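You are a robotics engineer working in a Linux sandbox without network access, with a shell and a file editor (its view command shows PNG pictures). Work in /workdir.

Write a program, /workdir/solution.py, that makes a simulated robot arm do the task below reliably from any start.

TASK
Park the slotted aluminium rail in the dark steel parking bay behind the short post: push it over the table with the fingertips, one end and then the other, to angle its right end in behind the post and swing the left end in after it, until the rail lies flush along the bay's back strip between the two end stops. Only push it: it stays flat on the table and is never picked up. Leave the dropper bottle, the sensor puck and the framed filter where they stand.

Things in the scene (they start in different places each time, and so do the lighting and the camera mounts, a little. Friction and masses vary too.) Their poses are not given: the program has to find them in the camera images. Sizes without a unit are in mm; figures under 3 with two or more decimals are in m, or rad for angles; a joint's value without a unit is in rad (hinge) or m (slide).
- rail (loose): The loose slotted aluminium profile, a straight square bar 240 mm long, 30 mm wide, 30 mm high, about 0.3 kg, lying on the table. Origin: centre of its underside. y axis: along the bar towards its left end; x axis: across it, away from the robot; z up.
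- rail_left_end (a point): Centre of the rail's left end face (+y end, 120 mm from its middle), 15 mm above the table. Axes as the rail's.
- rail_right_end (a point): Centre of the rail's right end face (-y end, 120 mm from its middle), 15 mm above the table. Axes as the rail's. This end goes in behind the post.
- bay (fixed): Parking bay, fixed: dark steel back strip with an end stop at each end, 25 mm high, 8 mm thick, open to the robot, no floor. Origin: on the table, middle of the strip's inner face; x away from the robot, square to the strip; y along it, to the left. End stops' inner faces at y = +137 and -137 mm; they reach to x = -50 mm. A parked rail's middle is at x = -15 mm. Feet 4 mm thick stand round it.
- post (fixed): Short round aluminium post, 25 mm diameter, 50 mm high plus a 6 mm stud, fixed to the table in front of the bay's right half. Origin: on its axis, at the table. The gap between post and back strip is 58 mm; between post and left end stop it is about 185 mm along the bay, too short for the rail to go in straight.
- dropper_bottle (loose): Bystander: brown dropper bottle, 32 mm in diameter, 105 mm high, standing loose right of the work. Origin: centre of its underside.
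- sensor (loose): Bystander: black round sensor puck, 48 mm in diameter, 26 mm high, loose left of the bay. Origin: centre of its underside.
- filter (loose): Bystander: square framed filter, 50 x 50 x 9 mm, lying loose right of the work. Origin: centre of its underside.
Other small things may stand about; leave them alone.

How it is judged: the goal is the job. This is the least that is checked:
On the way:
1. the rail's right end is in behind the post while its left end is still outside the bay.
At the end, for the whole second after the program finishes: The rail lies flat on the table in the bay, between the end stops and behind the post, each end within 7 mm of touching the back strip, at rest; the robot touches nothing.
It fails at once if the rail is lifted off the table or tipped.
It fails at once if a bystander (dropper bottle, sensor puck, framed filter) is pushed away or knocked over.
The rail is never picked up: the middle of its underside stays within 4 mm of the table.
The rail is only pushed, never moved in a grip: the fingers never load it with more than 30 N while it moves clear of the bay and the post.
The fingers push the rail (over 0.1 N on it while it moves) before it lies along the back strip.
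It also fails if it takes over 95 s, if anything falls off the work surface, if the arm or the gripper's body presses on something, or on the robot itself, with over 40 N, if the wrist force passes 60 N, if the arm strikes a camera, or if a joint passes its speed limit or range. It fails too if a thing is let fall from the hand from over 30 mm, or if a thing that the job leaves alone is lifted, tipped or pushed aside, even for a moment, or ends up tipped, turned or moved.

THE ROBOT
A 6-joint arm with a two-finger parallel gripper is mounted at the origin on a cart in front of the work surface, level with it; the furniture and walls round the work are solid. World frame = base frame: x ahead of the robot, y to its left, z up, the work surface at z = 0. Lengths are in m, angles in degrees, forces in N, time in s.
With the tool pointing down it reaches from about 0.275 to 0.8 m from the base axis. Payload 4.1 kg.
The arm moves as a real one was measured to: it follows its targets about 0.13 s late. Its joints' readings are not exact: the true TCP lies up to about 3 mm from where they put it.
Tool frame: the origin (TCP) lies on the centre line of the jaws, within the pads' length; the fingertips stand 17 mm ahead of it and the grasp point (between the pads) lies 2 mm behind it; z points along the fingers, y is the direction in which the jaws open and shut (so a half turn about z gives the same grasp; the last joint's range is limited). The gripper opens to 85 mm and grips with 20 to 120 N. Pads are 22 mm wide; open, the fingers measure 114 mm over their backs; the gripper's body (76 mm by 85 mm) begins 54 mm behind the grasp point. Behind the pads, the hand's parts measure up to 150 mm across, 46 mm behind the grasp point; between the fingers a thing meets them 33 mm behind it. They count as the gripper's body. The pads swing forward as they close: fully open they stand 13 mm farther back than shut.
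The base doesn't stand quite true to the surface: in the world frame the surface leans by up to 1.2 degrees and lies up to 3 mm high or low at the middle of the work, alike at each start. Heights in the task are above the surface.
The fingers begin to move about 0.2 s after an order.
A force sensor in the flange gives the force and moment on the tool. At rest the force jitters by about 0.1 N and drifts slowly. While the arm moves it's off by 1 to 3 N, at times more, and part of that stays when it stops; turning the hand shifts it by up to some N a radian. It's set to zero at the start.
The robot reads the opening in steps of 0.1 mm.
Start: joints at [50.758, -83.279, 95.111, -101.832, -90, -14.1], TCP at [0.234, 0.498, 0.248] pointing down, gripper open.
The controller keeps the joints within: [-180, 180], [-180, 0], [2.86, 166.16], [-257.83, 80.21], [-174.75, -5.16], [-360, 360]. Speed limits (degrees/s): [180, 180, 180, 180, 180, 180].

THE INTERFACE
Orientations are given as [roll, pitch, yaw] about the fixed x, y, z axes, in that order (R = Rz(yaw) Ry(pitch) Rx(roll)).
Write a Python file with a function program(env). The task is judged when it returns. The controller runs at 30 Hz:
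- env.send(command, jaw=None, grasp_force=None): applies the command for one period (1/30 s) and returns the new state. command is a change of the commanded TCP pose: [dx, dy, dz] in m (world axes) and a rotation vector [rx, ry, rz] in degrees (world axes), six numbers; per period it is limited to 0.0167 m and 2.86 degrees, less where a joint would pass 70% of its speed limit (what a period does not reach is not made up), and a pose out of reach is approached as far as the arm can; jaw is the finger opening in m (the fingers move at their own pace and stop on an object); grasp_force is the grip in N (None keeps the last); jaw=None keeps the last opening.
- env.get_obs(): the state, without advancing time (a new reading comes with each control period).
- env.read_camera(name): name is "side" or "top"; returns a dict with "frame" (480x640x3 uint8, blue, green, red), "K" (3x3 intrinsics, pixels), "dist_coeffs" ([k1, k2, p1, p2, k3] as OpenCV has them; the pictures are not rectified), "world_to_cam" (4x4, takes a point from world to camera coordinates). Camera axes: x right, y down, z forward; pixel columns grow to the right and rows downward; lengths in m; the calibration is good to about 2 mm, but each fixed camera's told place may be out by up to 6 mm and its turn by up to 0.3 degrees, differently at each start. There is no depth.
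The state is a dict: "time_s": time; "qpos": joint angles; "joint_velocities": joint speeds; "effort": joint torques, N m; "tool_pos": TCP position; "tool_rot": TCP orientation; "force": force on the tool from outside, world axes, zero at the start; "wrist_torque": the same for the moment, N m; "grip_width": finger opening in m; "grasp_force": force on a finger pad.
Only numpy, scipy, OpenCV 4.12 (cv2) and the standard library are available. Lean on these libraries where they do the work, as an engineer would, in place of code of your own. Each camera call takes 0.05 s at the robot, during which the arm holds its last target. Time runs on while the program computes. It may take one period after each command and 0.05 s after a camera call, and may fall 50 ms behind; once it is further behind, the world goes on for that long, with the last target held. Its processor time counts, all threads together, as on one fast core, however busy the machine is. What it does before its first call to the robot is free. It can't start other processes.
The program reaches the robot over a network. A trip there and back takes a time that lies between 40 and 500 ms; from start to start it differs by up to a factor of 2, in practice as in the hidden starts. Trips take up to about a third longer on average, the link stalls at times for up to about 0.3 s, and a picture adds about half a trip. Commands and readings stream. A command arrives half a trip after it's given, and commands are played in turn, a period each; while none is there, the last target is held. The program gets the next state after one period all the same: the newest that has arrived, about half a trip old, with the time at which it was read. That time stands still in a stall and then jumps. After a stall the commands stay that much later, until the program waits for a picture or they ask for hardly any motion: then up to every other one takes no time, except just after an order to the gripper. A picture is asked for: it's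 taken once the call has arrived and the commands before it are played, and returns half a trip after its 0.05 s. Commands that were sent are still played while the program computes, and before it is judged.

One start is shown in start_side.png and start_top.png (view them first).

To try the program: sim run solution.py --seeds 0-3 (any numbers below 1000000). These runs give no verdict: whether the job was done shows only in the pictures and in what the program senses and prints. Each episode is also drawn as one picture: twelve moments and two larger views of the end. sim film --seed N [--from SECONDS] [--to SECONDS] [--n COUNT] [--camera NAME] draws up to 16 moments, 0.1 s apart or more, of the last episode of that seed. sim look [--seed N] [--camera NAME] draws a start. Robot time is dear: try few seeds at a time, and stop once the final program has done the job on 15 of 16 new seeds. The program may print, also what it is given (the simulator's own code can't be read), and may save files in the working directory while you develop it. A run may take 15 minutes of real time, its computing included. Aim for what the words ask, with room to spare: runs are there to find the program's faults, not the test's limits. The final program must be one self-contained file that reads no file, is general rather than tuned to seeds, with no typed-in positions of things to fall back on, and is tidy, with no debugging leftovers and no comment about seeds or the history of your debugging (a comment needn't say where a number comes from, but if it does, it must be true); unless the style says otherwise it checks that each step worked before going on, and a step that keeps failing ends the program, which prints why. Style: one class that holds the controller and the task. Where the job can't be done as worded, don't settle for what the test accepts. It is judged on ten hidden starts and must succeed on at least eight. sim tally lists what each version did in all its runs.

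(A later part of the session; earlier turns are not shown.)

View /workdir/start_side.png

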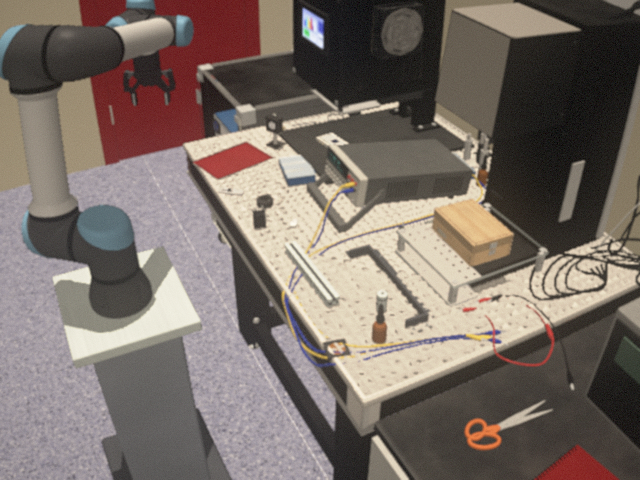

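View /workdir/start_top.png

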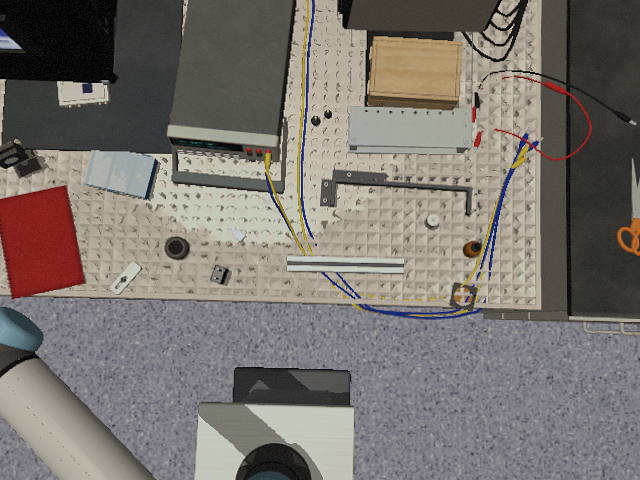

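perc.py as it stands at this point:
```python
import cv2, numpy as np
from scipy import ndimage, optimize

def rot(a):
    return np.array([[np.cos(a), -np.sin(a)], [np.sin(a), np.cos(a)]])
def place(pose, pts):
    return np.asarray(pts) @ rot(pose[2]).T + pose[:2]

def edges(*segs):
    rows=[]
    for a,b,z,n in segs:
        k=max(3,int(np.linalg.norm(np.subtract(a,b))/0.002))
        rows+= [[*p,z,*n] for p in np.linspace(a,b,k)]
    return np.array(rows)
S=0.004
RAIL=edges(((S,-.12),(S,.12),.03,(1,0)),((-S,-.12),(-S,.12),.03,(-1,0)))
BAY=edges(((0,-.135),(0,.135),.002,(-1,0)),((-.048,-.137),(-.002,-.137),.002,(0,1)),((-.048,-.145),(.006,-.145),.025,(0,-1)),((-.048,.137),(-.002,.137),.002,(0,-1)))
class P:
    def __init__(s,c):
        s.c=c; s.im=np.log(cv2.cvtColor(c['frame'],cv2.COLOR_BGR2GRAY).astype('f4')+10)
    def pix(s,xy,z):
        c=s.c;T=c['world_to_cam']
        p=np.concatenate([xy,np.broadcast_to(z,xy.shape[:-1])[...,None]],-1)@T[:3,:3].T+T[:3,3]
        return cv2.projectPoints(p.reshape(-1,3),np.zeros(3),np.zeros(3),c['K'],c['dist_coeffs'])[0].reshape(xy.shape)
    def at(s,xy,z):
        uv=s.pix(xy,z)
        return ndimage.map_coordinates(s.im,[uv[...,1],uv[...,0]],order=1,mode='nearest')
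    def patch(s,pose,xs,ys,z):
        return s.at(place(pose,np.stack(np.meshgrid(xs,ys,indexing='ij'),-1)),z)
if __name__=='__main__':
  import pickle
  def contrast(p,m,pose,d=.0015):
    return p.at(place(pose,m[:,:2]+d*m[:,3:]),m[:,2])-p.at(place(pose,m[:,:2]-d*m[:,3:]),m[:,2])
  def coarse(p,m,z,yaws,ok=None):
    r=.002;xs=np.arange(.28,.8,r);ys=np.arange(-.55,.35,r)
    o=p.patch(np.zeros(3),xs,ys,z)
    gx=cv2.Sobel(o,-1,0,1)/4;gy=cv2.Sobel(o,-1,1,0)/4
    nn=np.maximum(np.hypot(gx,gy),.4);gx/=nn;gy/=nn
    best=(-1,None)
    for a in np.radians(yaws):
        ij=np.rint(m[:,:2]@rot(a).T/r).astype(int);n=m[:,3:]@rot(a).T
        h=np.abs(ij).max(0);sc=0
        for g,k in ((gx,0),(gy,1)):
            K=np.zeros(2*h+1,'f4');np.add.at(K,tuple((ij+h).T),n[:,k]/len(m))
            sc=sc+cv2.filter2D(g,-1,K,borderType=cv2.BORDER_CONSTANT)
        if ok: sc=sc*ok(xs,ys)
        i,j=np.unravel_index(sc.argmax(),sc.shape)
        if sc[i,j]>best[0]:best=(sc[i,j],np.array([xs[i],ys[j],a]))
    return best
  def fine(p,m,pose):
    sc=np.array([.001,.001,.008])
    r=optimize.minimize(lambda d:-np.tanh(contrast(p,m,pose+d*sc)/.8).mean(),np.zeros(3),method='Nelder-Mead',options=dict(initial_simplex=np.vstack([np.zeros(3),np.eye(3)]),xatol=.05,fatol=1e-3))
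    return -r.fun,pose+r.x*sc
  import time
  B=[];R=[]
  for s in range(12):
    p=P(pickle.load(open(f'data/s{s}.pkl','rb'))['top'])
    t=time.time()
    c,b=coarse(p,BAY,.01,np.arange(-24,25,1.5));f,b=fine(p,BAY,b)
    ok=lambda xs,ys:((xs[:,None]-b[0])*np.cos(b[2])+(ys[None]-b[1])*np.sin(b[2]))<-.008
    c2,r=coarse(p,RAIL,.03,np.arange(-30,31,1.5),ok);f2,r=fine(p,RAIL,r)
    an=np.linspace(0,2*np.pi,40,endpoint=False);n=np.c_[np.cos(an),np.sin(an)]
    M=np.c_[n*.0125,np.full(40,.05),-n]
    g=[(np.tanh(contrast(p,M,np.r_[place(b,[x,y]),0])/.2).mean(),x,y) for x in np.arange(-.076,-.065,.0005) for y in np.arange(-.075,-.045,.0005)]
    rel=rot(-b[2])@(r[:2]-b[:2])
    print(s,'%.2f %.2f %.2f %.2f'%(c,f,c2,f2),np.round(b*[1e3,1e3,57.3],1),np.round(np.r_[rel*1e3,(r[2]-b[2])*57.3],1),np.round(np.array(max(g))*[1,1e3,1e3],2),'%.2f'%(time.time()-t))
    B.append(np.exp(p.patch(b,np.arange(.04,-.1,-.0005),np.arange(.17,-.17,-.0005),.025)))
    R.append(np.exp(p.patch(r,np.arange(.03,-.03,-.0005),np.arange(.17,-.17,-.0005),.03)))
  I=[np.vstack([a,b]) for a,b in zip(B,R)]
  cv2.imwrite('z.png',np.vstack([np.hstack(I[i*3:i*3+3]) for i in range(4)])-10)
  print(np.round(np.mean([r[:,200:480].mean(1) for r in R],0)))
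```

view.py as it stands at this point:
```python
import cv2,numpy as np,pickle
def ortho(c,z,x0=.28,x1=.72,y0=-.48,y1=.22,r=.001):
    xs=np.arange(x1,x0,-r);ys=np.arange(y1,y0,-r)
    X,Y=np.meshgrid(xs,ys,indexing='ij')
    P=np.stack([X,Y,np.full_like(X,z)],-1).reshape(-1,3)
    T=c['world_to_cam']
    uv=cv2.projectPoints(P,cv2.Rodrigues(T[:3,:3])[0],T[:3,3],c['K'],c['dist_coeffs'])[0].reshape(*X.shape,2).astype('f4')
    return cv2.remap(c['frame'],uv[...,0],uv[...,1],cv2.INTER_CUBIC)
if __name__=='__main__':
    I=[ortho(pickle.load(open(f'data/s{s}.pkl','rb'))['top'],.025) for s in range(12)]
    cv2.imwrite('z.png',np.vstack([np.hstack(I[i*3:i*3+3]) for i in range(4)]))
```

```bash
cd /workdir; cat > solution.py <<'E'
"""Park the rail in the bay behind the post by pushing it with the shut fingertips.

The arm hides the work from the top camera, so the job is a cycle: draw back, find the rail,
choose one push, make it. A push on the rail's side near one end swings it about the other end;
a push on its end face slides it along itself. Where each push leaves the rail also shows the
offset between the camera's frame and the arm's, which corrects the pushes that follow.

Planar poses are (x, y, yaw) in m and rad. Pushes are planned in the bay's frame.
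"""
import cv2
import numpy as np
from scipy import ndimage, optimize

# Sizes.
HALF_LENGTH, HALF_WIDTH, RAIL_TOP, HALF_SLOT = 0.120, 0.015, 0.030, 0.004
STOP_Y, STOP_X, WALL, WALL_TOP = 0.137, -0.050, 0.008, 0.025
POST_RADIUS, POST_TOP, POST_GAP, POST_TO_STOP = 0.0125, 0.050, 0.058, 0.185
FINGERS = np.array([0.011, 0.0145])  # half size of the shut fingertips along tool x and y
LEFT, RIGHT = 1, -1                  # the rail's ends, as signs along its y axis

# Plan.
ENTRY_ANGLE = np.radians(12)  # slant at which the rail slides in behind the post
ENTRY_X = -0.022              # where that slide takes the right end: (ENTRY_X, -HALF_LENGTH)
SWING_ARM = 0.085             # distance from the rail's middle at which an end is pushed
POST_ROOM = 0.055             # least distance from the hand's axis to the post's
MARGIN = 0.003                # least planned clearance between rail and fixtures
FLUSH = 0.0025                # largest gap at either end that counts as parked

# Motion.
PERIOD = 1 / 30
PUSH_Z, TRAVEL_Z = 0.027, 0.095  # TCP heights; the fingertips are 17 mm lower
LOOK_RADIUS = 0.305              # the hand this near the base leaves the work in view
TRAVEL_SPEED, LOWER_SPEED, PUSH_SPEED, CREEP_SPEED = 0.30, 0.10, 0.05, 0.002
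TURN_RADIUS = 0.25               # turning the hand by a radian is timed like this much travel
JAM_FORCE, SEAT_FORCE = 12.0, 5.0
LAST_PUSH_TIME = 82.0
MAX_SETBACKS = 3

# Vision.
CELL = 0.002                                # cell size of the search map
SEARCH_X, SEARCH_Y = (0.28, 0.80), (-0.60, 0.40)  # the reachable surface ahead of the robot


class TaskError(Exception):
    """The job cannot go on."""


def rotation(yaw):
    return np.array([[np.cos(yaw), -np.sin(yaw)], [np.sin(yaw), np.cos(yaw)]])


def to_parent(pose, points):
    return np.asarray(points) @ rotation(pose[2]).T + pose[:2]


def to_local(pose, points):
    return (np.asarray(points) - pose[:2]) @ rotation(pose[2])


def rail_end(rail, end):
    return to_parent(rail, [0, end * HALF_LENGTH])


def edge_model(*edges):
    """Rows of (x, y, z, nx, ny, weight) from edges (start, stop, z, normal to the bright side, weight)."""
    rows = []
    for start, stop, z, normal, weight in edges:
        count = int(np.linalg.norm(np.subtract(stop, start)) / CELL) + 1
        rows += [[*point, z, *normal, weight / count] for point in np.linspace(start, stop, count)]
    return np.array(rows)


# The rail shows as a dark slot that stops at its ends, the bay as a dark U.
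RAIL_EDGES = edge_model(*[
    ((side * HALF_SLOT, start), (side * HALF_SLOT, stop), RAIL_TOP, (side, 0), weight)
    for side in (-1, 1)
    for start, stop, weight in ((-HALF_LENGTH, HALF_LENGTH, 0.5),
                                (HALF_LENGTH + 0.004, HALF_LENGTH + 0.05, -0.08),
                                (-HALF_LENGTH - 0.004, -HALF_LENGTH - 0.05, -0.08))])
BAY_EDGES = edge_model(
    ((0, -STOP_Y), (0, STOP_Y), 0, (-1, 0), 0.40),
    ((WALL, -STOP_Y), (WALL, 0), WALL_TOP, (1, 0), 0.10),
    ((STOP_X, STOP_Y), (0, STOP_Y), 0, (0, -1), 0.12),
    ((STOP_X, -STOP_Y), (0, -STOP_Y), 0, (0, 1), 0.16),
    ((STOP_X, -STOP_Y - WALL), (WALL, -STOP_Y - WALL), WALL_TOP, (0, -1), 0.12),
    ((STOP_X, STOP_Y), (STOP_X, STOP_Y + WALL), 0, (-1, 0), 0.05),
    ((STOP_X, -STOP_Y), (STOP_X, -STOP_Y - WALL), 0, (-1, 0), 0.05))


class RailParker:
    """Finds bay, post and rail, and pushes the rail home."""

    def __init__(self, env):
        self.env = env
        self.state = env.get_obs()
        self.target = np.r_[self.state["tool_pos"], np.radians(self.state["tool_rot"][2])]
        self.camera = self.image = None
        self.bay = None   # pose in the world, as the camera has it
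        self.post = None  # position in the bay's frame
        self.offset = np.zeros(2)  # the arm's frame less the camera's, along the bay's axes
        self.offset_cov = np.eye(2) * 0.0045 ** 2

    # ---- Task ----

    def run(self):
        self.survey()
        self.withdraw()
        rail = self.find_rail()
        setbacks = 0
        while not self.is_parked(rail):
            if self.state["time_s"] > LAST_PUSH_TIME:
                raise TaskError("no time is left for another push")
            name, path, contact = self.choose_push(rail)
            fingers = self.push(path, contact, seat=name == "seat")
            self.withdraw()
            before, rail = rail, self.find_rail()
            moved = np.linalg.norm(to_parent(rail, contact) - to_parent(before, contact))
            if fingers is not None and moved > 0.002:
                self.update_offset(rail, contact, fingers)
            elif not self.is_parked(rail):
                setbacks += 1
                if setbacks >= MAX_SETBACKS:
                    raise TaskError(f"pushes keep jamming or missing the rail (last: {name})")
            print(f"{self.state['time_s']:.1f} s, {name}: rail at x {rail[0] * 1e3:.1f} mm, "
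                  f"y {rail[1] * 1e3:.1f} mm, {np.degrees(rail[2]):.1f} deg in the bay's frame")
        print("Parked: gaps to the back strip {:.1f} and {:.1f} mm.".format(*self.gaps(rail) * 1e3))

    @staticmethod
    def gaps(rail):
        """Distances of the rail's left and right back corners from the back strip."""
        return -to_parent(rail, [[HALF_WIDTH, HALF_LENGTH], [HALF_WIDTH, -HALF_LENGTH]])[:, 0]

    def is_parked(self, rail):
        return np.abs(self.gaps(rail)).max() < FLUSH and abs(rail[1]) < STOP_Y - HALF_LENGTH + FLUSH

    # ---- Planning ----
    # A push is (name, the rail's poses along the way, the point pushed in the rail's frame).

    def choose_push(self, rail):
        """The push that gets furthest on with the job and keeps the rail off the fixtures."""
        if self.gaps(rail).max() < 0.020:
            return self.seat(rail)
        for push in self.candidate_pushes(rail):
            if self.is_clear(push[1]):
                return push
        raise TaskError("the rail has no clear way into the bay from where it lies")

    def candidate_pushes(self, rail):
        """Pushes that make sense from this pose, later stages of the job first."""
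        left, right = rail_end(rail, LEFT), rail_end(rail, RIGHT)
        entry = np.array([ENTRY_X, -HALF_LENGTH, ENTRY_ANGLE])  # its y axis is the entry line
        left_off, right_off = to_local(entry, [left, right])[:, 0]
        past_post = right[0] > self.post[0] + POST_RADIUS

        if past_post and right[1] < -HALF_LENGTH + 0.009:
            yield self.swing(rail, LEFT, 0.0)
        elif past_post:
            push = self.slide(rail, (right[1] + HALF_LENGTH) / np.cos(rail[2]))
            if rail_end(push[1][-1], LEFT)[0] < STOP_X - 0.014:
                yield push

        # Turn the rail about a right end that is on the entry line, until it aims at the line's end.
        to_goal = entry[:2] - right
        if abs(right_off) < 0.004 or (past_post and right[1] < self.post[1]):
            if right[1] > -HALF_LENGTH + 0.04:
                angle = np.arctan2(to_goal[0], -to_goal[1])
            else:
                angle = np.arcsin((right[0] - STOP_X + 0.022) / (2 * HALF_LENGTH))
            if abs(angle - rail[2]) > np.radians(1):
                yield self.swing(rail, LEFT, angle)

        # Bring the right end onto the entry line at the gate, just left of the post.
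        gate = to_parent(entry, [0, (self.post[1] + 0.015 + HALF_LENGTH) / np.cos(ENTRY_ANGLE)])
        to_gate = gate - left
        if right[1] > gate[1] + 0.015 and np.linalg.norm(to_gate) > 2 * HALF_LENGTH + 0.012:
            if rail[2] > ENTRY_ANGLE + np.radians(2):
                push = self.slide(rail, -right_off / np.sin(rail[2] - ENTRY_ANGLE))
                if right_off < 0 and rail_end(push[1][-1], RIGHT)[1] < gate[1] + 0.035:
                    yield push
            angle = np.arctan2(to_gate[0], -to_gate[1])
        else:
            angle = ENTRY_ANGLE + np.arcsin(np.clip(-left_off / (2 * HALF_LENGTH), -1, 1))
        if abs(angle - rail[2]) > np.radians(0.5):
            yield self.swing(rail, RIGHT, angle)

        # The post is in the right end's way: make room by turning the left end toward the robot.
        if not past_post:
            yield self.swing(rail, LEFT, rail[2] + np.radians(10))

    def swing(self, rail, end, angle):
        """Push one end sideways, so that the rail turns to this angle about its other end."""
        pivot = rail_end(rail, -end)
        path = np.array([[*to_parent(np.r_[pivot, yaw], [0, end * HALF_LENGTH]), yaw]
                         for yaw in np.linspace(rail[2], angle, 25)])
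        side = end * np.sign(angle - rail[2])
        for arm in np.arange(SWING_ARM, 0.03, -0.005):
            contact = np.array([side * HALF_WIDTH, end * arm])
            if all(np.linalg.norm(self.fingers_at(pose, contact)[:2] - self.post) > POST_ROOM
                   for pose in path):
                break
        return f"swing the {'left' if end == LEFT else 'right'} end", path, contact

    @staticmethod
    def slide(rail, distance):
        """Push the left end face, so that the rail slides along itself to the right."""
        path = np.linspace(rail, np.r_[to_parent(rail, [0, -distance]), rail[2]], 25)
        return "slide", path, np.array([0, HALF_LENGTH])

    def seat(self, rail):
        """Push near the rail's middle, so that both ends come up against the back strip."""
        along = max(0.0, self.post[1] + POST_ROOM - rail[1])
        path = np.linspace(rail, [-HALF_WIDTH, rail[1], 0], 2)
        return "seat", path, np.array([-HALF_WIDTH, along])

    def clearance(self, rail):
        """Distance from the rail to the nearest of post, end stops and back strip."""
        def distance(points):
            beyond = np.abs(to_local(rail, points)) - [HALF_WIDTH, HALF_LENGTH]
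            return np.min(np.linalg.norm(beyond.clip(0), axis=-1) + beyond.max(-1).clip(None, 0))

        stops = [[x, end * y] for x in np.linspace(STOP_X, 0, 11)
                 for y in (STOP_Y, STOP_Y + WALL) for end in (LEFT, RIGHT)]
        return min(distance(self.post) - POST_RADIUS, distance(stops), self.gaps(rail).min())

    def is_clear(self, path):
        """Whether the path keeps the margin, or at least what clearance it starts with."""
        clearances = [self.clearance(pose) for pose in path]
        return min(clearances) > min(MARGIN, clearances[0] - 0.0005)

    @staticmethod
    def face_normal(contact):
        """Outward normal, in the rail's frame, of the face that the point lies on."""
        return np.sign(contact) * (np.abs(contact) >= [HALF_WIDTH, HALF_LENGTH])

    def fingers_at(self, rail, contact, gap=0.0):
        """Pose of the fingertips lying flat against the rail at the point, or a gap away."""
        return np.r_[to_parent(rail, contact + self.face_normal(contact) * (FINGERS + gap)), rail[2]]

    def update_offset(self, rail, contact, fingers):
        """Kalman update from the fact that the fingers touched the rail where they left it."""
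        face = self.face_normal(contact)
        normal = rotation(rail[2]) @ face
        reach = np.abs(normal @ rotation(fingers[2])) @ FINGERS
        error = normal @ (fingers[:2] - to_parent(rail, contact)) - reach
        self.offset_cov += np.eye(2) * 0.0007 ** 2
        gain = self.offset_cov @ normal / (normal @ self.offset_cov @ normal + 0.0007 ** 2)
        self.offset += gain * error
        self.offset_cov -= np.outer(gain, normal @ self.offset_cov)

    # ---- Motion ----
    # A hand pose is (x, y, z, yaw) in the arm's frame, pointing down.

    def push(self, path, contact, seat):
        """Make one push and lift off. Returns the fingers' last pose on the rail, None if they jammed."""
        normal = rotation(path[0][2]) @ self.face_normal(contact)
        gap = 0.006 + 3 * np.sqrt(normal @ self.offset_cov @ normal)
        landing = self.fingers_at(path[0], contact, gap)
        self.move([self.hand_pose(landing, TRAVEL_Z)], TRAVEL_SPEED)
        self.move([self.hand_pose(landing, PUSH_Z + 0.030)], TRAVEL_SPEED / 2)
        if not self.move([self.hand_pose(landing, PUSH_Z)], LOWER_SPEED, JAM_FORCE):
            self.move([self.hand_pose(landing, TRAVEL_Z)], TRAVEL_SPEED / 2)
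            return None

        stroke = [self.fingers_at(pose, contact) for pose in path]
        if seat:
            stroke = [self.fingers_at(path[-1], contact, 0.0035)]
        free = self.move([self.hand_pose(pose, PUSH_Z) for pose in stroke], PUSH_SPEED, JAM_FORCE)
        if free:
            self.settle()
        normal = rotation(self.target[3]) @ self.face_normal(contact)
        if free and seat:
            self.creep(-normal, 0.007)
        reached = np.r_[to_local(self.bay, self.state["tool_pos"][:2]) - self.offset,
                        self.target[3] - self.bay[2]]

        away = self.target + np.r_[0.006 * normal, 0, 0]
        self.move([away], PUSH_SPEED)
        self.move([np.r_[away[:2], TRAVEL_Z, away[3]]], TRAVEL_SPEED * 0.7)
        return reached if free else None

    def hand_pose(self, fingers, z):
        return np.r_[to_parent(self.bay, fingers[:2] + self.offset), z, fingers[2] + self.bay[2]]

    def withdraw(self):
        """Draw the hand back toward the base, out of the camera's view of the work."""
        bearing = np.arctan2(self.bay[1] + STOP_Y, self.bay[0])
        yaw = np.clip(self.target[3], self.bay[2], self.bay[2] + 2 * ENTRY_ANGLE)
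        self.move([np.r_[rotation(bearing) @ [LOOK_RADIUS, 0], TRAVEL_Z, yaw]], TRAVEL_SPEED)
        self.settle(0.005)

    def move(self, waypoints, speed, force_limit=None):
        """Follow the waypoints. Returns False, after backing off, if the force limit is passed."""
        points = np.vstack([self.target, waypoints])
        lengths = np.linalg.norm(np.diff(points, axis=0) * [1, 1, 1, TURN_RADIUS], axis=1)
        times = np.r_[0, np.cumsum(lengths)] / (speed * PERIOD)
        ramp = 2 if speed <= LOWER_SPEED else 3
        ticks = np.arange(1 - ramp, times[-1] + ramp + 1)
        poses = np.column_stack([np.interp(ticks, times, column) for column in points.T])
        poses = ndimage.uniform_filter1d(poses, 2 * ramp + 1, axis=0, mode="nearest")
        unloaded = self.state["force"].copy()
        for pose in poses:
            self.send(pose)
            if force_limit and np.linalg.norm(self.state["force"] - unloaded) > force_limit:
                self.relax()
                return False
        return True

    def creep(self, direction, limit):
        """Advance slowly until the rail resists, pausing whenever the readings stall."""
        unloaded = self.state["force"][:2].copy()
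        travelled, last_time = 0.0, None
        while travelled < limit:
            if (unloaded - self.state["force"][:2]) @ direction > SEAT_FORCE:
                self.relax()
                return
            step = CREEP_SPEED * PERIOD if self.state["time_s"] != last_time else 0.0
            last_time = self.state["time_s"]
            self.send(self.target + np.r_[step * direction, 0, 0])
            travelled += step

    def relax(self):
        """Take the load off by ordering the hand to where it is."""
        self.send(np.r_[self.state["tool_pos"], self.target[3]])

    def settle(self, tolerance=0.0004):
        for _ in range(round(2 / PERIOD)):
            if np.linalg.norm(self.state["tool_pos"] - self.target[:3]) < tolerance:
                return
            self.send(self.target)
        raise TaskError("the arm does not reach its target")

    def send(self, pose):
        change = np.asarray(pose) - self.target
        change[:3] *= 0.016 / max(0.016, np.linalg.norm(change[:3]))
        self.state = self.env.send([*change[:3], 0, 0, np.degrees(change[3])], jaw=0.0, grasp_force=40)
        self.target = self.target + change

    # ---- Vision ----

    def survey(self):
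        """Find the bay and the post."""
        for _ in range(3):
            self.look()
            score, pose = self.search(BAY_EDGES, WALL_TOP / 2, np.arange(-30, 30.1, 1.5))
            if score > 0.5:
                self.bay = self.refine(BAY_EDGES, pose)
                self.post = self.find_post()
                return
        raise TaskError("the bay is not to be seen")

    def find_post(self):
        """Search along the bay for the post's outline, be it brighter or darker than the table."""
        angles = np.linspace(0, 2 * np.pi, 48, endpoint=False)
        normals = np.c_[np.cos(angles), np.sin(angles)]
        across = np.c_[POST_RADIUS * normals, np.full(len(angles), POST_TOP), normals]
        along = np.c_[across[:, :3], -normals[:, 1], normals[:, 0]]

        def outline(centre):
            pose = np.r_[to_parent(self.bay, centre), 0]
            radial, tangential = self.contrast(across, pose), self.contrast(along, pose)
            return np.mean((radial ** 2 - tangential ** 2) / (radial ** 2 + tangential ** 2 + 0.06 ** 2))

        x, y = -POST_GAP - POST_RADIUS, STOP_Y - POST_TO_STOP - POST_RADIUS
        score, y = max((outline([x + dx, y + dy]), y + dy)
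                       for dx in (-0.001, 0, 0.001) for dy in np.arange(-0.02, 0.0201, 0.001))
        if score < 0.15:
            raise TaskError("the post is not to be seen")
        return np.array([x, y])

    def find_rail(self):
        """The rail's pose in the bay's frame."""
        def before_strip(points):
            x, y = np.moveaxis(to_local(self.bay, points), -1, 0)
            return (x < -0.009) & (np.hypot(x, y) < 0.32)

        for _ in range(3):
            self.look()
            yaws = np.degrees(self.bay[2]) + np.arange(-30, 45.1, 1.5)
            score, pose = self.search(RAIL_EDGES, RAIL_TOP, yaws, before_strip)
            if score > 0.6:
                pose = self.centre_on_slot(self.refine(RAIL_EDGES, pose))
                return np.r_[to_local(self.bay, pose[:2]), pose[2] - self.bay[2]]
        raise TaskError("the rail is not to be seen")

    def centre_on_slot(self, pose):
        """Shift the pose along the rail until the slot's two ends are where they should be."""
        step, reach = 0.0005, 0.012
        shifts = np.arange(-reach, reach + step / 2, step)
        band = (HALF_WIDTH + HALF_SLOT) / 2
        falls = 0
        for end in (LEFT, RIGHT):
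            rows = [self.brightness(to_parent(pose, np.c_[np.full(len(shifts), x),
                                                          shifts + end * HALF_LENGTH]), RAIL_TOP)
                    for x in (-band, 0, band)]
            depth = (np.minimum(rows[0], rows[2]) - rows[1]).clip(0)
            falls = falls - end * ndimage.gaussian_filter1d(depth, 0.002 / step, order=1, mode="nearest")
        return np.r_[to_parent(pose, [0, shifts[np.argmax(falls)]]), pose[2]]

    def look(self):
        """Take a picture from above and keep its log brightness, in which contrast ignores the lighting."""
        self.camera = self.env.read_camera("top")
        self.image = np.log(cv2.cvtColor(self.camera["frame"], cv2.COLOR_BGR2GRAY).astype(np.float32) + 10)

    def search(self, model, z, yaws, allowed=None):
        """Score and world pose of the model's best match on a map of the plane at height z."""
        xs, ys = np.arange(*SEARCH_X, CELL), np.arange(*SEARCH_Y, CELL)
        cells = np.stack(np.meshgrid(xs, ys, indexing="ij"), axis=-1)
        cell_to_world = np.array([[0, CELL, xs[0]], [CELL, 0, ys[0]], [0, 0, z], [0, 0, 1]])
        maps = cv2.initUndistortRectifyMap(
            self.camera["K"], self.camera["dist_coeffs"],
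            np.linalg.inv(self.camera["world_to_cam"][:3] @ cell_to_world), np.eye(3),
            (len(ys), len(xs)), cv2.CV_32FC1)
        plane = cv2.remap(self.image, *maps, cv2.INTER_LINEAR, borderMode=cv2.BORDER_REPLICATE)
        slopes = np.array([cv2.Sobel(plane, -1, 0, 1), cv2.Sobel(plane, -1, 1, 0)]) / 4
        slopes /= np.maximum(np.linalg.norm(slopes, axis=0), 0.3)
        mask = allowed(cells) if allowed else 1

        matches = []
        for yaw in np.radians(yaws):
            spots = np.rint(model[:, :2] @ rotation(yaw).T / CELL).astype(int)
            weights = model[:, 3:5] @ rotation(yaw).T * model[:, 5:]
            half = np.abs(spots).max(axis=0)
            scores = 0
            for slope, weight in zip(slopes, weights.T):
                kernel = np.zeros(2 * half + 1, np.float32)
                np.add.at(kernel, tuple((spots + half).T), weight)
                scores = scores + mask * cv2.filter2D(slope, -1, kernel, borderType=cv2.BORDER_CONSTANT)
            best = np.unravel_index(np.argmax(scores), scores.shape)
            matches.append((scores[best], np.r_[cells[best], yaw]))
        return max(matches, key=lambda match: match[0])

    def refine(self, model, pose):
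        """Fit the model's edges to the picture to a fraction of a pixel."""
        model = model[model[:, 5] > 0]
        unit = np.array([0.001, 0.001, 0.008])
        fit = optimize.minimize(
            lambda change: -np.tanh(self.contrast(model, pose + change * unit)) @ model[:, 5],
            np.zeros(3), method="Nelder-Mead",
            options={"initial_simplex": np.vstack([np.zeros(3), np.eye(3)]), "xatol": 0.05, "maxfev": 150})
        return pose + fit.x * unit

    def contrast(self, model, pose):
        """Step in log brightness across each of the model's edge points."""
        sides = model[:, :2] + np.multiply.outer([0.0015, -0.0015], model[:, 3:5])
        bright, dark = self.brightness(to_parent(pose, sides), model[:, 2])
        return bright - dark

    def brightness(self, points, z):
        """Log brightness seen at world points (x, y) of height z."""
        world = np.insert(points, 2, z, axis=-1).reshape(-1, 3)
        view = self.camera["world_to_cam"]
        pixels, _ = cv2.projectPoints(world, cv2.Rodrigues(view[:3, :3])[0], view[:3, 3],
                                      self.camera["K"], self.camera["dist_coeffs"])
        values = ndimage.map_coordinates(self.image, pixels[:, 0, ::-1].T, order=1, mode="nearest")
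        return values.reshape(points.shape[:-1])


def program(env):
    try:
        RailParker(env).run()
    except TaskError as error:
        print(f"Stopped: {error}.")
E
cat > mk.py <<'E'
# approximate calibration for drawn starts, by matching table features against a captured start
import cv2,numpy as np,pickle
c=pickle.load(open('data/s0.pkl','rb'))['top'];sift=cv2.SIFT_create(3000)
k0,d0=sift.detectAndCompute(c['frame'],None);T=c['world_to_cam']
for s in range(100,180):
    f=cv2.imread(f'looks/{s}.png');k,d=sift.detectAndCompute(f,None)
    m=[a for a,b in cv2.BFMatcher().knnMatch(d0,d,k=2) if a.distance<.75*b.distance and k0[a.queryIdx].pt[1]<325]
    p0=cv2.undistortPoints(np.array([k0[a.queryIdx].pt for a in m]),c['K'],c['dist_coeffs'])[:,0]
    ray=np.c_[p0,np.ones(len(m))]@T[:3,:3];C=-T[:3,:3].T@T[:3,3];P=C+ray*((0.01-C[2])/ray[:,2:])
    ok,r,t,inl=cv2.solvePnPRansac(P,np.array([k[a.trainIdx].pt for a in m]),c['K'],c['dist_coeffs'],cv2.Rodrigues(T[:3,:3])[0],T[:3,3:].copy(),True,reprojectionError=1.5)
    W=np.eye(4);W[:3,:3]=cv2.Rodrigues(r)[0];W[:3,3]=t.ravel()
    pickle.dump({'top':dict(c,frame=f,world_to_cam=W)},open(f'data/s{s}.pkl','wb'))
E
python3 mk.py
cat > tp.py <<'E'
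import pickle,time,numpy as np,cv2,solution as S
class Env:
    def __init__(s,c):s.c=c
    def get_obs(s):return dict(tool_pos=np.zeros(3),tool_rot=np.zeros(3))
    def read_camera(s,n):return s.c
class D(S.RailParker):
    def search(s,*a):
        r=super().search(*a);s.sc.append(r[0]);return r
I=[];out=[];PP=[]
for s in [*range(12),*range(100,180)]:
    p=D(Env(pickle.load(open(f'data/s{s}.pkl','rb'))['top']));p.sc=[]
    t=time.process_time()
    try:p.survey();t1=time.process_time();r=p.find_rail()
    except S.TaskError as e:print(s,e,p.sc);continue
    print(s,np.round(p.sc,2),np.round(p.bay*[1e3,1e3,57.3]),round(p.post[1]*1e3),np.round(r*[1e3,1e3,57.3]),'%.2f %.2f'%(t1-t,time.process_time()-t1))
    out.append((s,p.bay,p.post,r))
    def patch(pose,xs,ys,z):return np.exp(p.brightness(S.to_parent(pose,np.stack(np.meshgrid(xs,ys,indexing='ij'),-1)),z)).clip(0,255).astype('u1')
    a=patch(p.bay,np.arange(20,-60,-1)*1e-3,np.arange(155,-155,-1)*1e-3,0)
    b=patch(np.r_[S.to_parent(p.bay,r[:2]),r[2]+p.bay[2]],np.arange(22,-22,-1)*1e-3,np.arange(155,-155,-1)*1e-3,.03)
    im=cv2.cvtColor(np.vstack([a,b]),8)
    for x in(18,292):im[20:80:4,x]=(0,0,255)
    im[20,18:292:6]=(0,0,255)
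    for x in(35,275):im[80:124:4,x]=(0,0,255)
    cv2.putText(im,str(s),(120,60),0,.5,(255,0,0));I.append(im)
    q=cv2.cvtColor(patch(np.r_[S.to_parent(p.bay,p.post),0],np.arange(60,-60,-1)*.0005,np.arange(60,-60,-1)*.0005,.05),8);q[60,60]=q[59,60]=(0,0,255);PP.append(q)
pickle.dump(out,open('poses.pkl','wb'))
def sheet(I,n,f):
    I=I+[I[0]*0]*(-len(I)%n);cv2.imwrite(f,np.vstack([np.hstack(I[i:i+n]) for i in range(0,len(I),n)]))
sheet(I,6,'z.png');sheet(PP,12,'z2.png')
E
python3 tp.py
```

View /workdir/z.png

View /workdir/z2.png

```text
0 [0.76 0.95] [ 611. -274.  -10.] -50 [-161.  132.  -10.] 0.90 0.98
1 [0.73 1.01] [ 606. -269.   -8.] -51 [-170.  116.   -7.] 0.76 0.91
2 [0.79 0.99] [ 600. -169.    9.] -60 [-160.   77.    2.] 0.78 1.02
3 [0.86 0.98] [ 598. -283.    2.] -60 [-155.   82.    2.] 0.83 0.97
4 [0.76 0.97] [ 607. -238.   -9.] -60 [-149.  108.    1.] 0.74 0.90
5 [0.86 0.96] [ 609. -197.   -5.] -59 [-177.  134.   -5.] 0.74 0.88
6 [0.82 0.98] [ 607. -265.   -2.] -54 [-157.   84.    9.] 0.76 0.89
7 [0.85 1.01] [ 610. -184.   -5.] -49 [-153.  103.   -4.] 0.84 0.92
8 [0.71 1.01] [ 600. -167.    6.] -67 [-176.   97.   -5.] 0.77 0.92
9 [0.86 0.99] [ 619. -262.    5.] -55 [-178.   95.   -9.] 0.76 0.93
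10 [0.84 1.  ] [ 615. -271.   -7.] -75 [-165.  125.   -3.] 0.76 0.92
11 [0.77 0.98] [ 590. -242.  -10.] -52 [-147.  113.    1.] 0.78 0.92
100 [0.83 0.96] [ 615. -228.  -10.] -58 [-155.   87.   -4.] 0.75 0.91
101 [0.86 0.98] [ 618. -263.    2.] -51 [-146.   89.    5.] 0.77 0.94
102 [0.8  0.96] [ 598. -229.   -3.] -59 [-140.   93.   -4.] 0.78 0.96
103 [0.79 0.97] [ 605. -281.    7.] -61 [-153.  103.    7.] 0.76 1.05
104 [0.85 0.98] [ 614. -214.   -8.] -54 [-157.  122.    2.] 0.85 1.01
105 [0.7  0.96] [ 611. -172.   -0.] -65 [-158.   93.    6.] 0.84 1.02
106 [0.73 0.97] [ 618. -308.   -1.] -64 [-167.   79.   -9.] 0.63 0.88
107 [0.92 1.01] [ 612. -247.    5.] -67 [-173.  126.   -5.] 0.75 0.91
108 [0.84 0.96] [ 616. -226.   -3.] -65 [-162.  117.    2.] 0.71 0.82
109 [0.88 1.  ] [ 610. -195.   -4.] -65 [-160.  138.    1.] 0.91 1.00
110 [0.8  0.97] [ 617. -243.    0.] -50 [-173.  106.   -4.] 0.77 0.93
111 [0.8  0.96] [ 602. -288.    3.] -66 [-171.   88.    6.] 0.78 0.89
112 [0.81 0.97] [ 601. -194.  -10.] -59 [-168.  120.    8.] 0.57 0.64
113 [0.78 0.94] [ 600. -292.    2.] -48 [-177.  119.    4.] 0.53 0.65
114 [0.76 0.99] [ 613. -294.    4.] -49 [-147.   83.  -10.] 0.53 0.65
115 [0.89 0.95] [ 613. -229.    7.] -62 [-171.  102.   -6.] 0.56 0.78
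116 [0.74 0.96] [ 601. -184.    9.] -63 [-168.   98.   -6.] 0.67 0.66
117 [0.82 1.01] [ 619. -289.   -3.] -61 [-172.  109.   -3.] 0.53 0.66
118 [0.87 1.  ] [ 617. -180.   -6.] -66 [-164.  127.    8.] 0.56 0.72
119 [0.75 0.95] [ 616. -208.   -8.] -68 [-157.  135.   10.] 0.53 0.69
120 [0.82 0.95] [ 615. -305.    3.] -58 [-145.  115.    0.] 0.51 0.65
121 [0.76 0.99] [ 612. -271.    2.] -51 [-171.   79.    5.] 0.52 0.62
122 [0.81 0.97] [ 615. -290.   -6.] -56 [-147.  135.    4.] 0.52 0.64
123 [0.75 1.01] [ 612. -305.   -7.] -51 [-151.  131.   -5.] 0.51 0.63
124 [0.84 1.02] [ 614. -201.    5.] -50 [-164.   97.   -7.] 0.51 0.63
125 [0.82 0.95] [ 616. -243.   -7.] -50 [-167.   84.    6.] 0.52 0.63
126 [0.77 0.97] [ 599. -180.   10.] -68 [-160.   83.   -8.] 0.51 0.88
127 [0.81 0.99] [ 600. -283.    8.] -57 [-170.   79.   -6.] 0.94 0.87
128 [0.85 0.99] [ 612. -245.   -2.] -57 [-162.  100.   -2.] 0.51 0.62
129 [0.86 1.01] [ 603. -271.    9.] -59 [-144.   89.   10.] 0.52 0.66
130 [0.84 1.03] [ 608. -294.   -2.] -67 [-155.   69.    7.] 0.49 0.61
131 [0.86 1.02] [ 603. -227.   -7.] -69 [-146.  131.    5.] 0.49 0.60
132 [0.82 0.99] [ 602. -199.    8.] -58 [-147.   93.   12.] 0.49 0.62
133 [0.82 0.96] [ 618. -241.    1.] -65 [-159.  113.    5.] 0.49 0.61
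134 [0.85 0.98] [ 621. -246.    6.] -52 [-171.  102.   -2.] 0.49 0.61
135 [0.71 0.95] [ 608. -265.   10.] -73 [-149.  103.   -7.] 0.50 0.64
136 [0.84 0.95] [ 602. -303.   -3.] -61 [-172.  124.   -7.] 0.50 0.62
137 [0.8  0.95] [ 615. -265.    2.] -67 [-176.   97.    8.] 0.50 0.62
138 [0.81 0.97] [ 610. -202.    9.] -58 [-176.  116.   -4.] 0.55 0.64
139 [0.8  0.99] [ 609. -237.   -8.] -63 [-148.  129.   -8.] 0.52 0.61
140 [0.88 1.01] [ 613. -224.   -6.] -56 [-172.  135.    6.] 0.50 0.62
141 [0.76 1.01] [ 613. -171.   -7.] -56 [-157.  125.   -1.] 0.50 0.66
142 [0.79 0.98] [ 600. -299.    9.] -43 [-166.  104.    8.] 0.51 0.64
143 [0.7  0.99] [ 608. -175.    3.] -48 [-163.   85.    8.] 0.53 0.64
144 [0.72 0.96] [ 615. -296.   -9.] -75 [-162.   77.    1.] 0.59 0.70
145 [0.91 0.98] [ 610. -274.   -6.] -56 [-170.  130.   -1.] 0.59 0.75
146 [0.79 0.94] [ 615. -260.   -4.] -67 [-176.   81.   -3.] 0.57 0.63
147 [0.87 1.01] [ 619. -202.    1.] -64 [-165.   80.   -7.] 0.54 0.76
148 [0.87 0.96] [ 612. -239.    3.] -44 [-155.  117.   12.] 0.51 0.63
149 [0.83 1.  ] [ 601. -276.    5.] -59 [-153.  103.   -7.] 0.52 0.61
150 [0.81 1.  ] [ 599. -182.   -3.] -55 [-168.   96.    3.] 0.50 0.78
151 [0.69 0.96] [ 610. -266.    4.] -66 [-163.  109.   11.] 0.71 0.85
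152 [0.87 1.01] [ 604. -279.    1.] -44 [-167.  119.    4.] 0.71 0.85
153 [0.82 1.  ] [ 618. -235.    7.] -51 [-147.   76.   -5.] 0.71 0.89
154 [0.78 1.02] [ 613. -218.   -6.] -73 [-147.   87.   12.] 0.71 0.85
155 [0.86 0.96] [ 606. -195.    3.] -55 [-167.   95.    8.] 0.54 0.70
156 [0.72 0.97] [ 602. -312.   -9.] -54 [-172.   82.   -1.] 0.60 0.66
157 [0.82 0.99] [ 604. -191.   -6.] -51 [-150.  116.   -9.] 0.51 0.62
158 [0.83 0.96] [ 618. -201.    2.] -46 [-171.  129.   -8.] 0.50 0.89
159 [0.84 0.98] [ 615. -222.   -5.] -70 [-172.   87.   -8.] 0.71 0.92
160 [0.87 0.96] [ 611. -230.    3.] -58 [-161.  103.   -7.] 0.69 0.68
161 [0.85 0.98] [ 608. -211.   -5.] -67 [-162.  108.    5.] 0.68 1.08
162 [0.81 1.06] [ 601. -279.    6.] -55 [-158.  112.    8.] 0.84 0.64
163 [0.83 0.99] [ 615. -310.    6.] -58 [-160.  130.   11.] 0.51 0.63
164 [0.72 0.99] [ 600. -263.   -7.] -49 [-175.   82.    9.] 0.52 0.80
165 [0.79 0.98] [ 608. -231.    9.] -67 [-146.  134.   13.] 0.91 0.80
166 [0.86 0.99] [ 614. -290.   -6.] -56 [-167.  133.   12.] 0.77 0.90
167 [0.84 0.95] [ 601. -222.   -7.] -61 [-147.   95.    1.] 0.74 0.87
168 [0.83 0.94] [ 605. -310.    6.] -61 [-175.  104.    8.] 0.53 0.65
169 [0.88 1.  ] [ 609. -205.    4.] -62 [-153.   83.   -3.] 0.51 0.63
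170 [0.8  0.98] [ 614. -177.    9.] -49 [-156.  116.   10.] 0.51 0.63
171 [0.79 0.99] [ 601. -206.   -5.] -58 [-148.  114.    7.] 0.54 0.65
172 [0.81 0.98] [ 602. -183.   -4.] -63 [-172.  127.   -1.] 0.54 0.63
173 [0.74 0.96] [ 601. -240.   -0.] -54 [-146.  133.   10.] 0.57 0.90
174 [0.74 1.01] [ 617. -195.   -2.] -59 [-149.  119.   11.] 0.69 1.14
175 [0.84 0.98] [ 610. -238.  -10.] -62 [-170.   96.    7.] 0.72 0.63
176 [0.84 0.98] [ 618. -293.    7.] -62 [-172.  118.    5.] 0.50 0.62
177 [0.85 0.98] [ 609. -270.    1.] -66 [-172.  115.   -0.] 0.49 0.62
178 [0.82 0.98] [ 613. -298.    5.] -62 [-174.   84.   11.] 0.50 0.61
179 [0.78 0.98] [ 618. -174.   -8.] -73 [-165.  128.  -10.] 0.62 0.99
```

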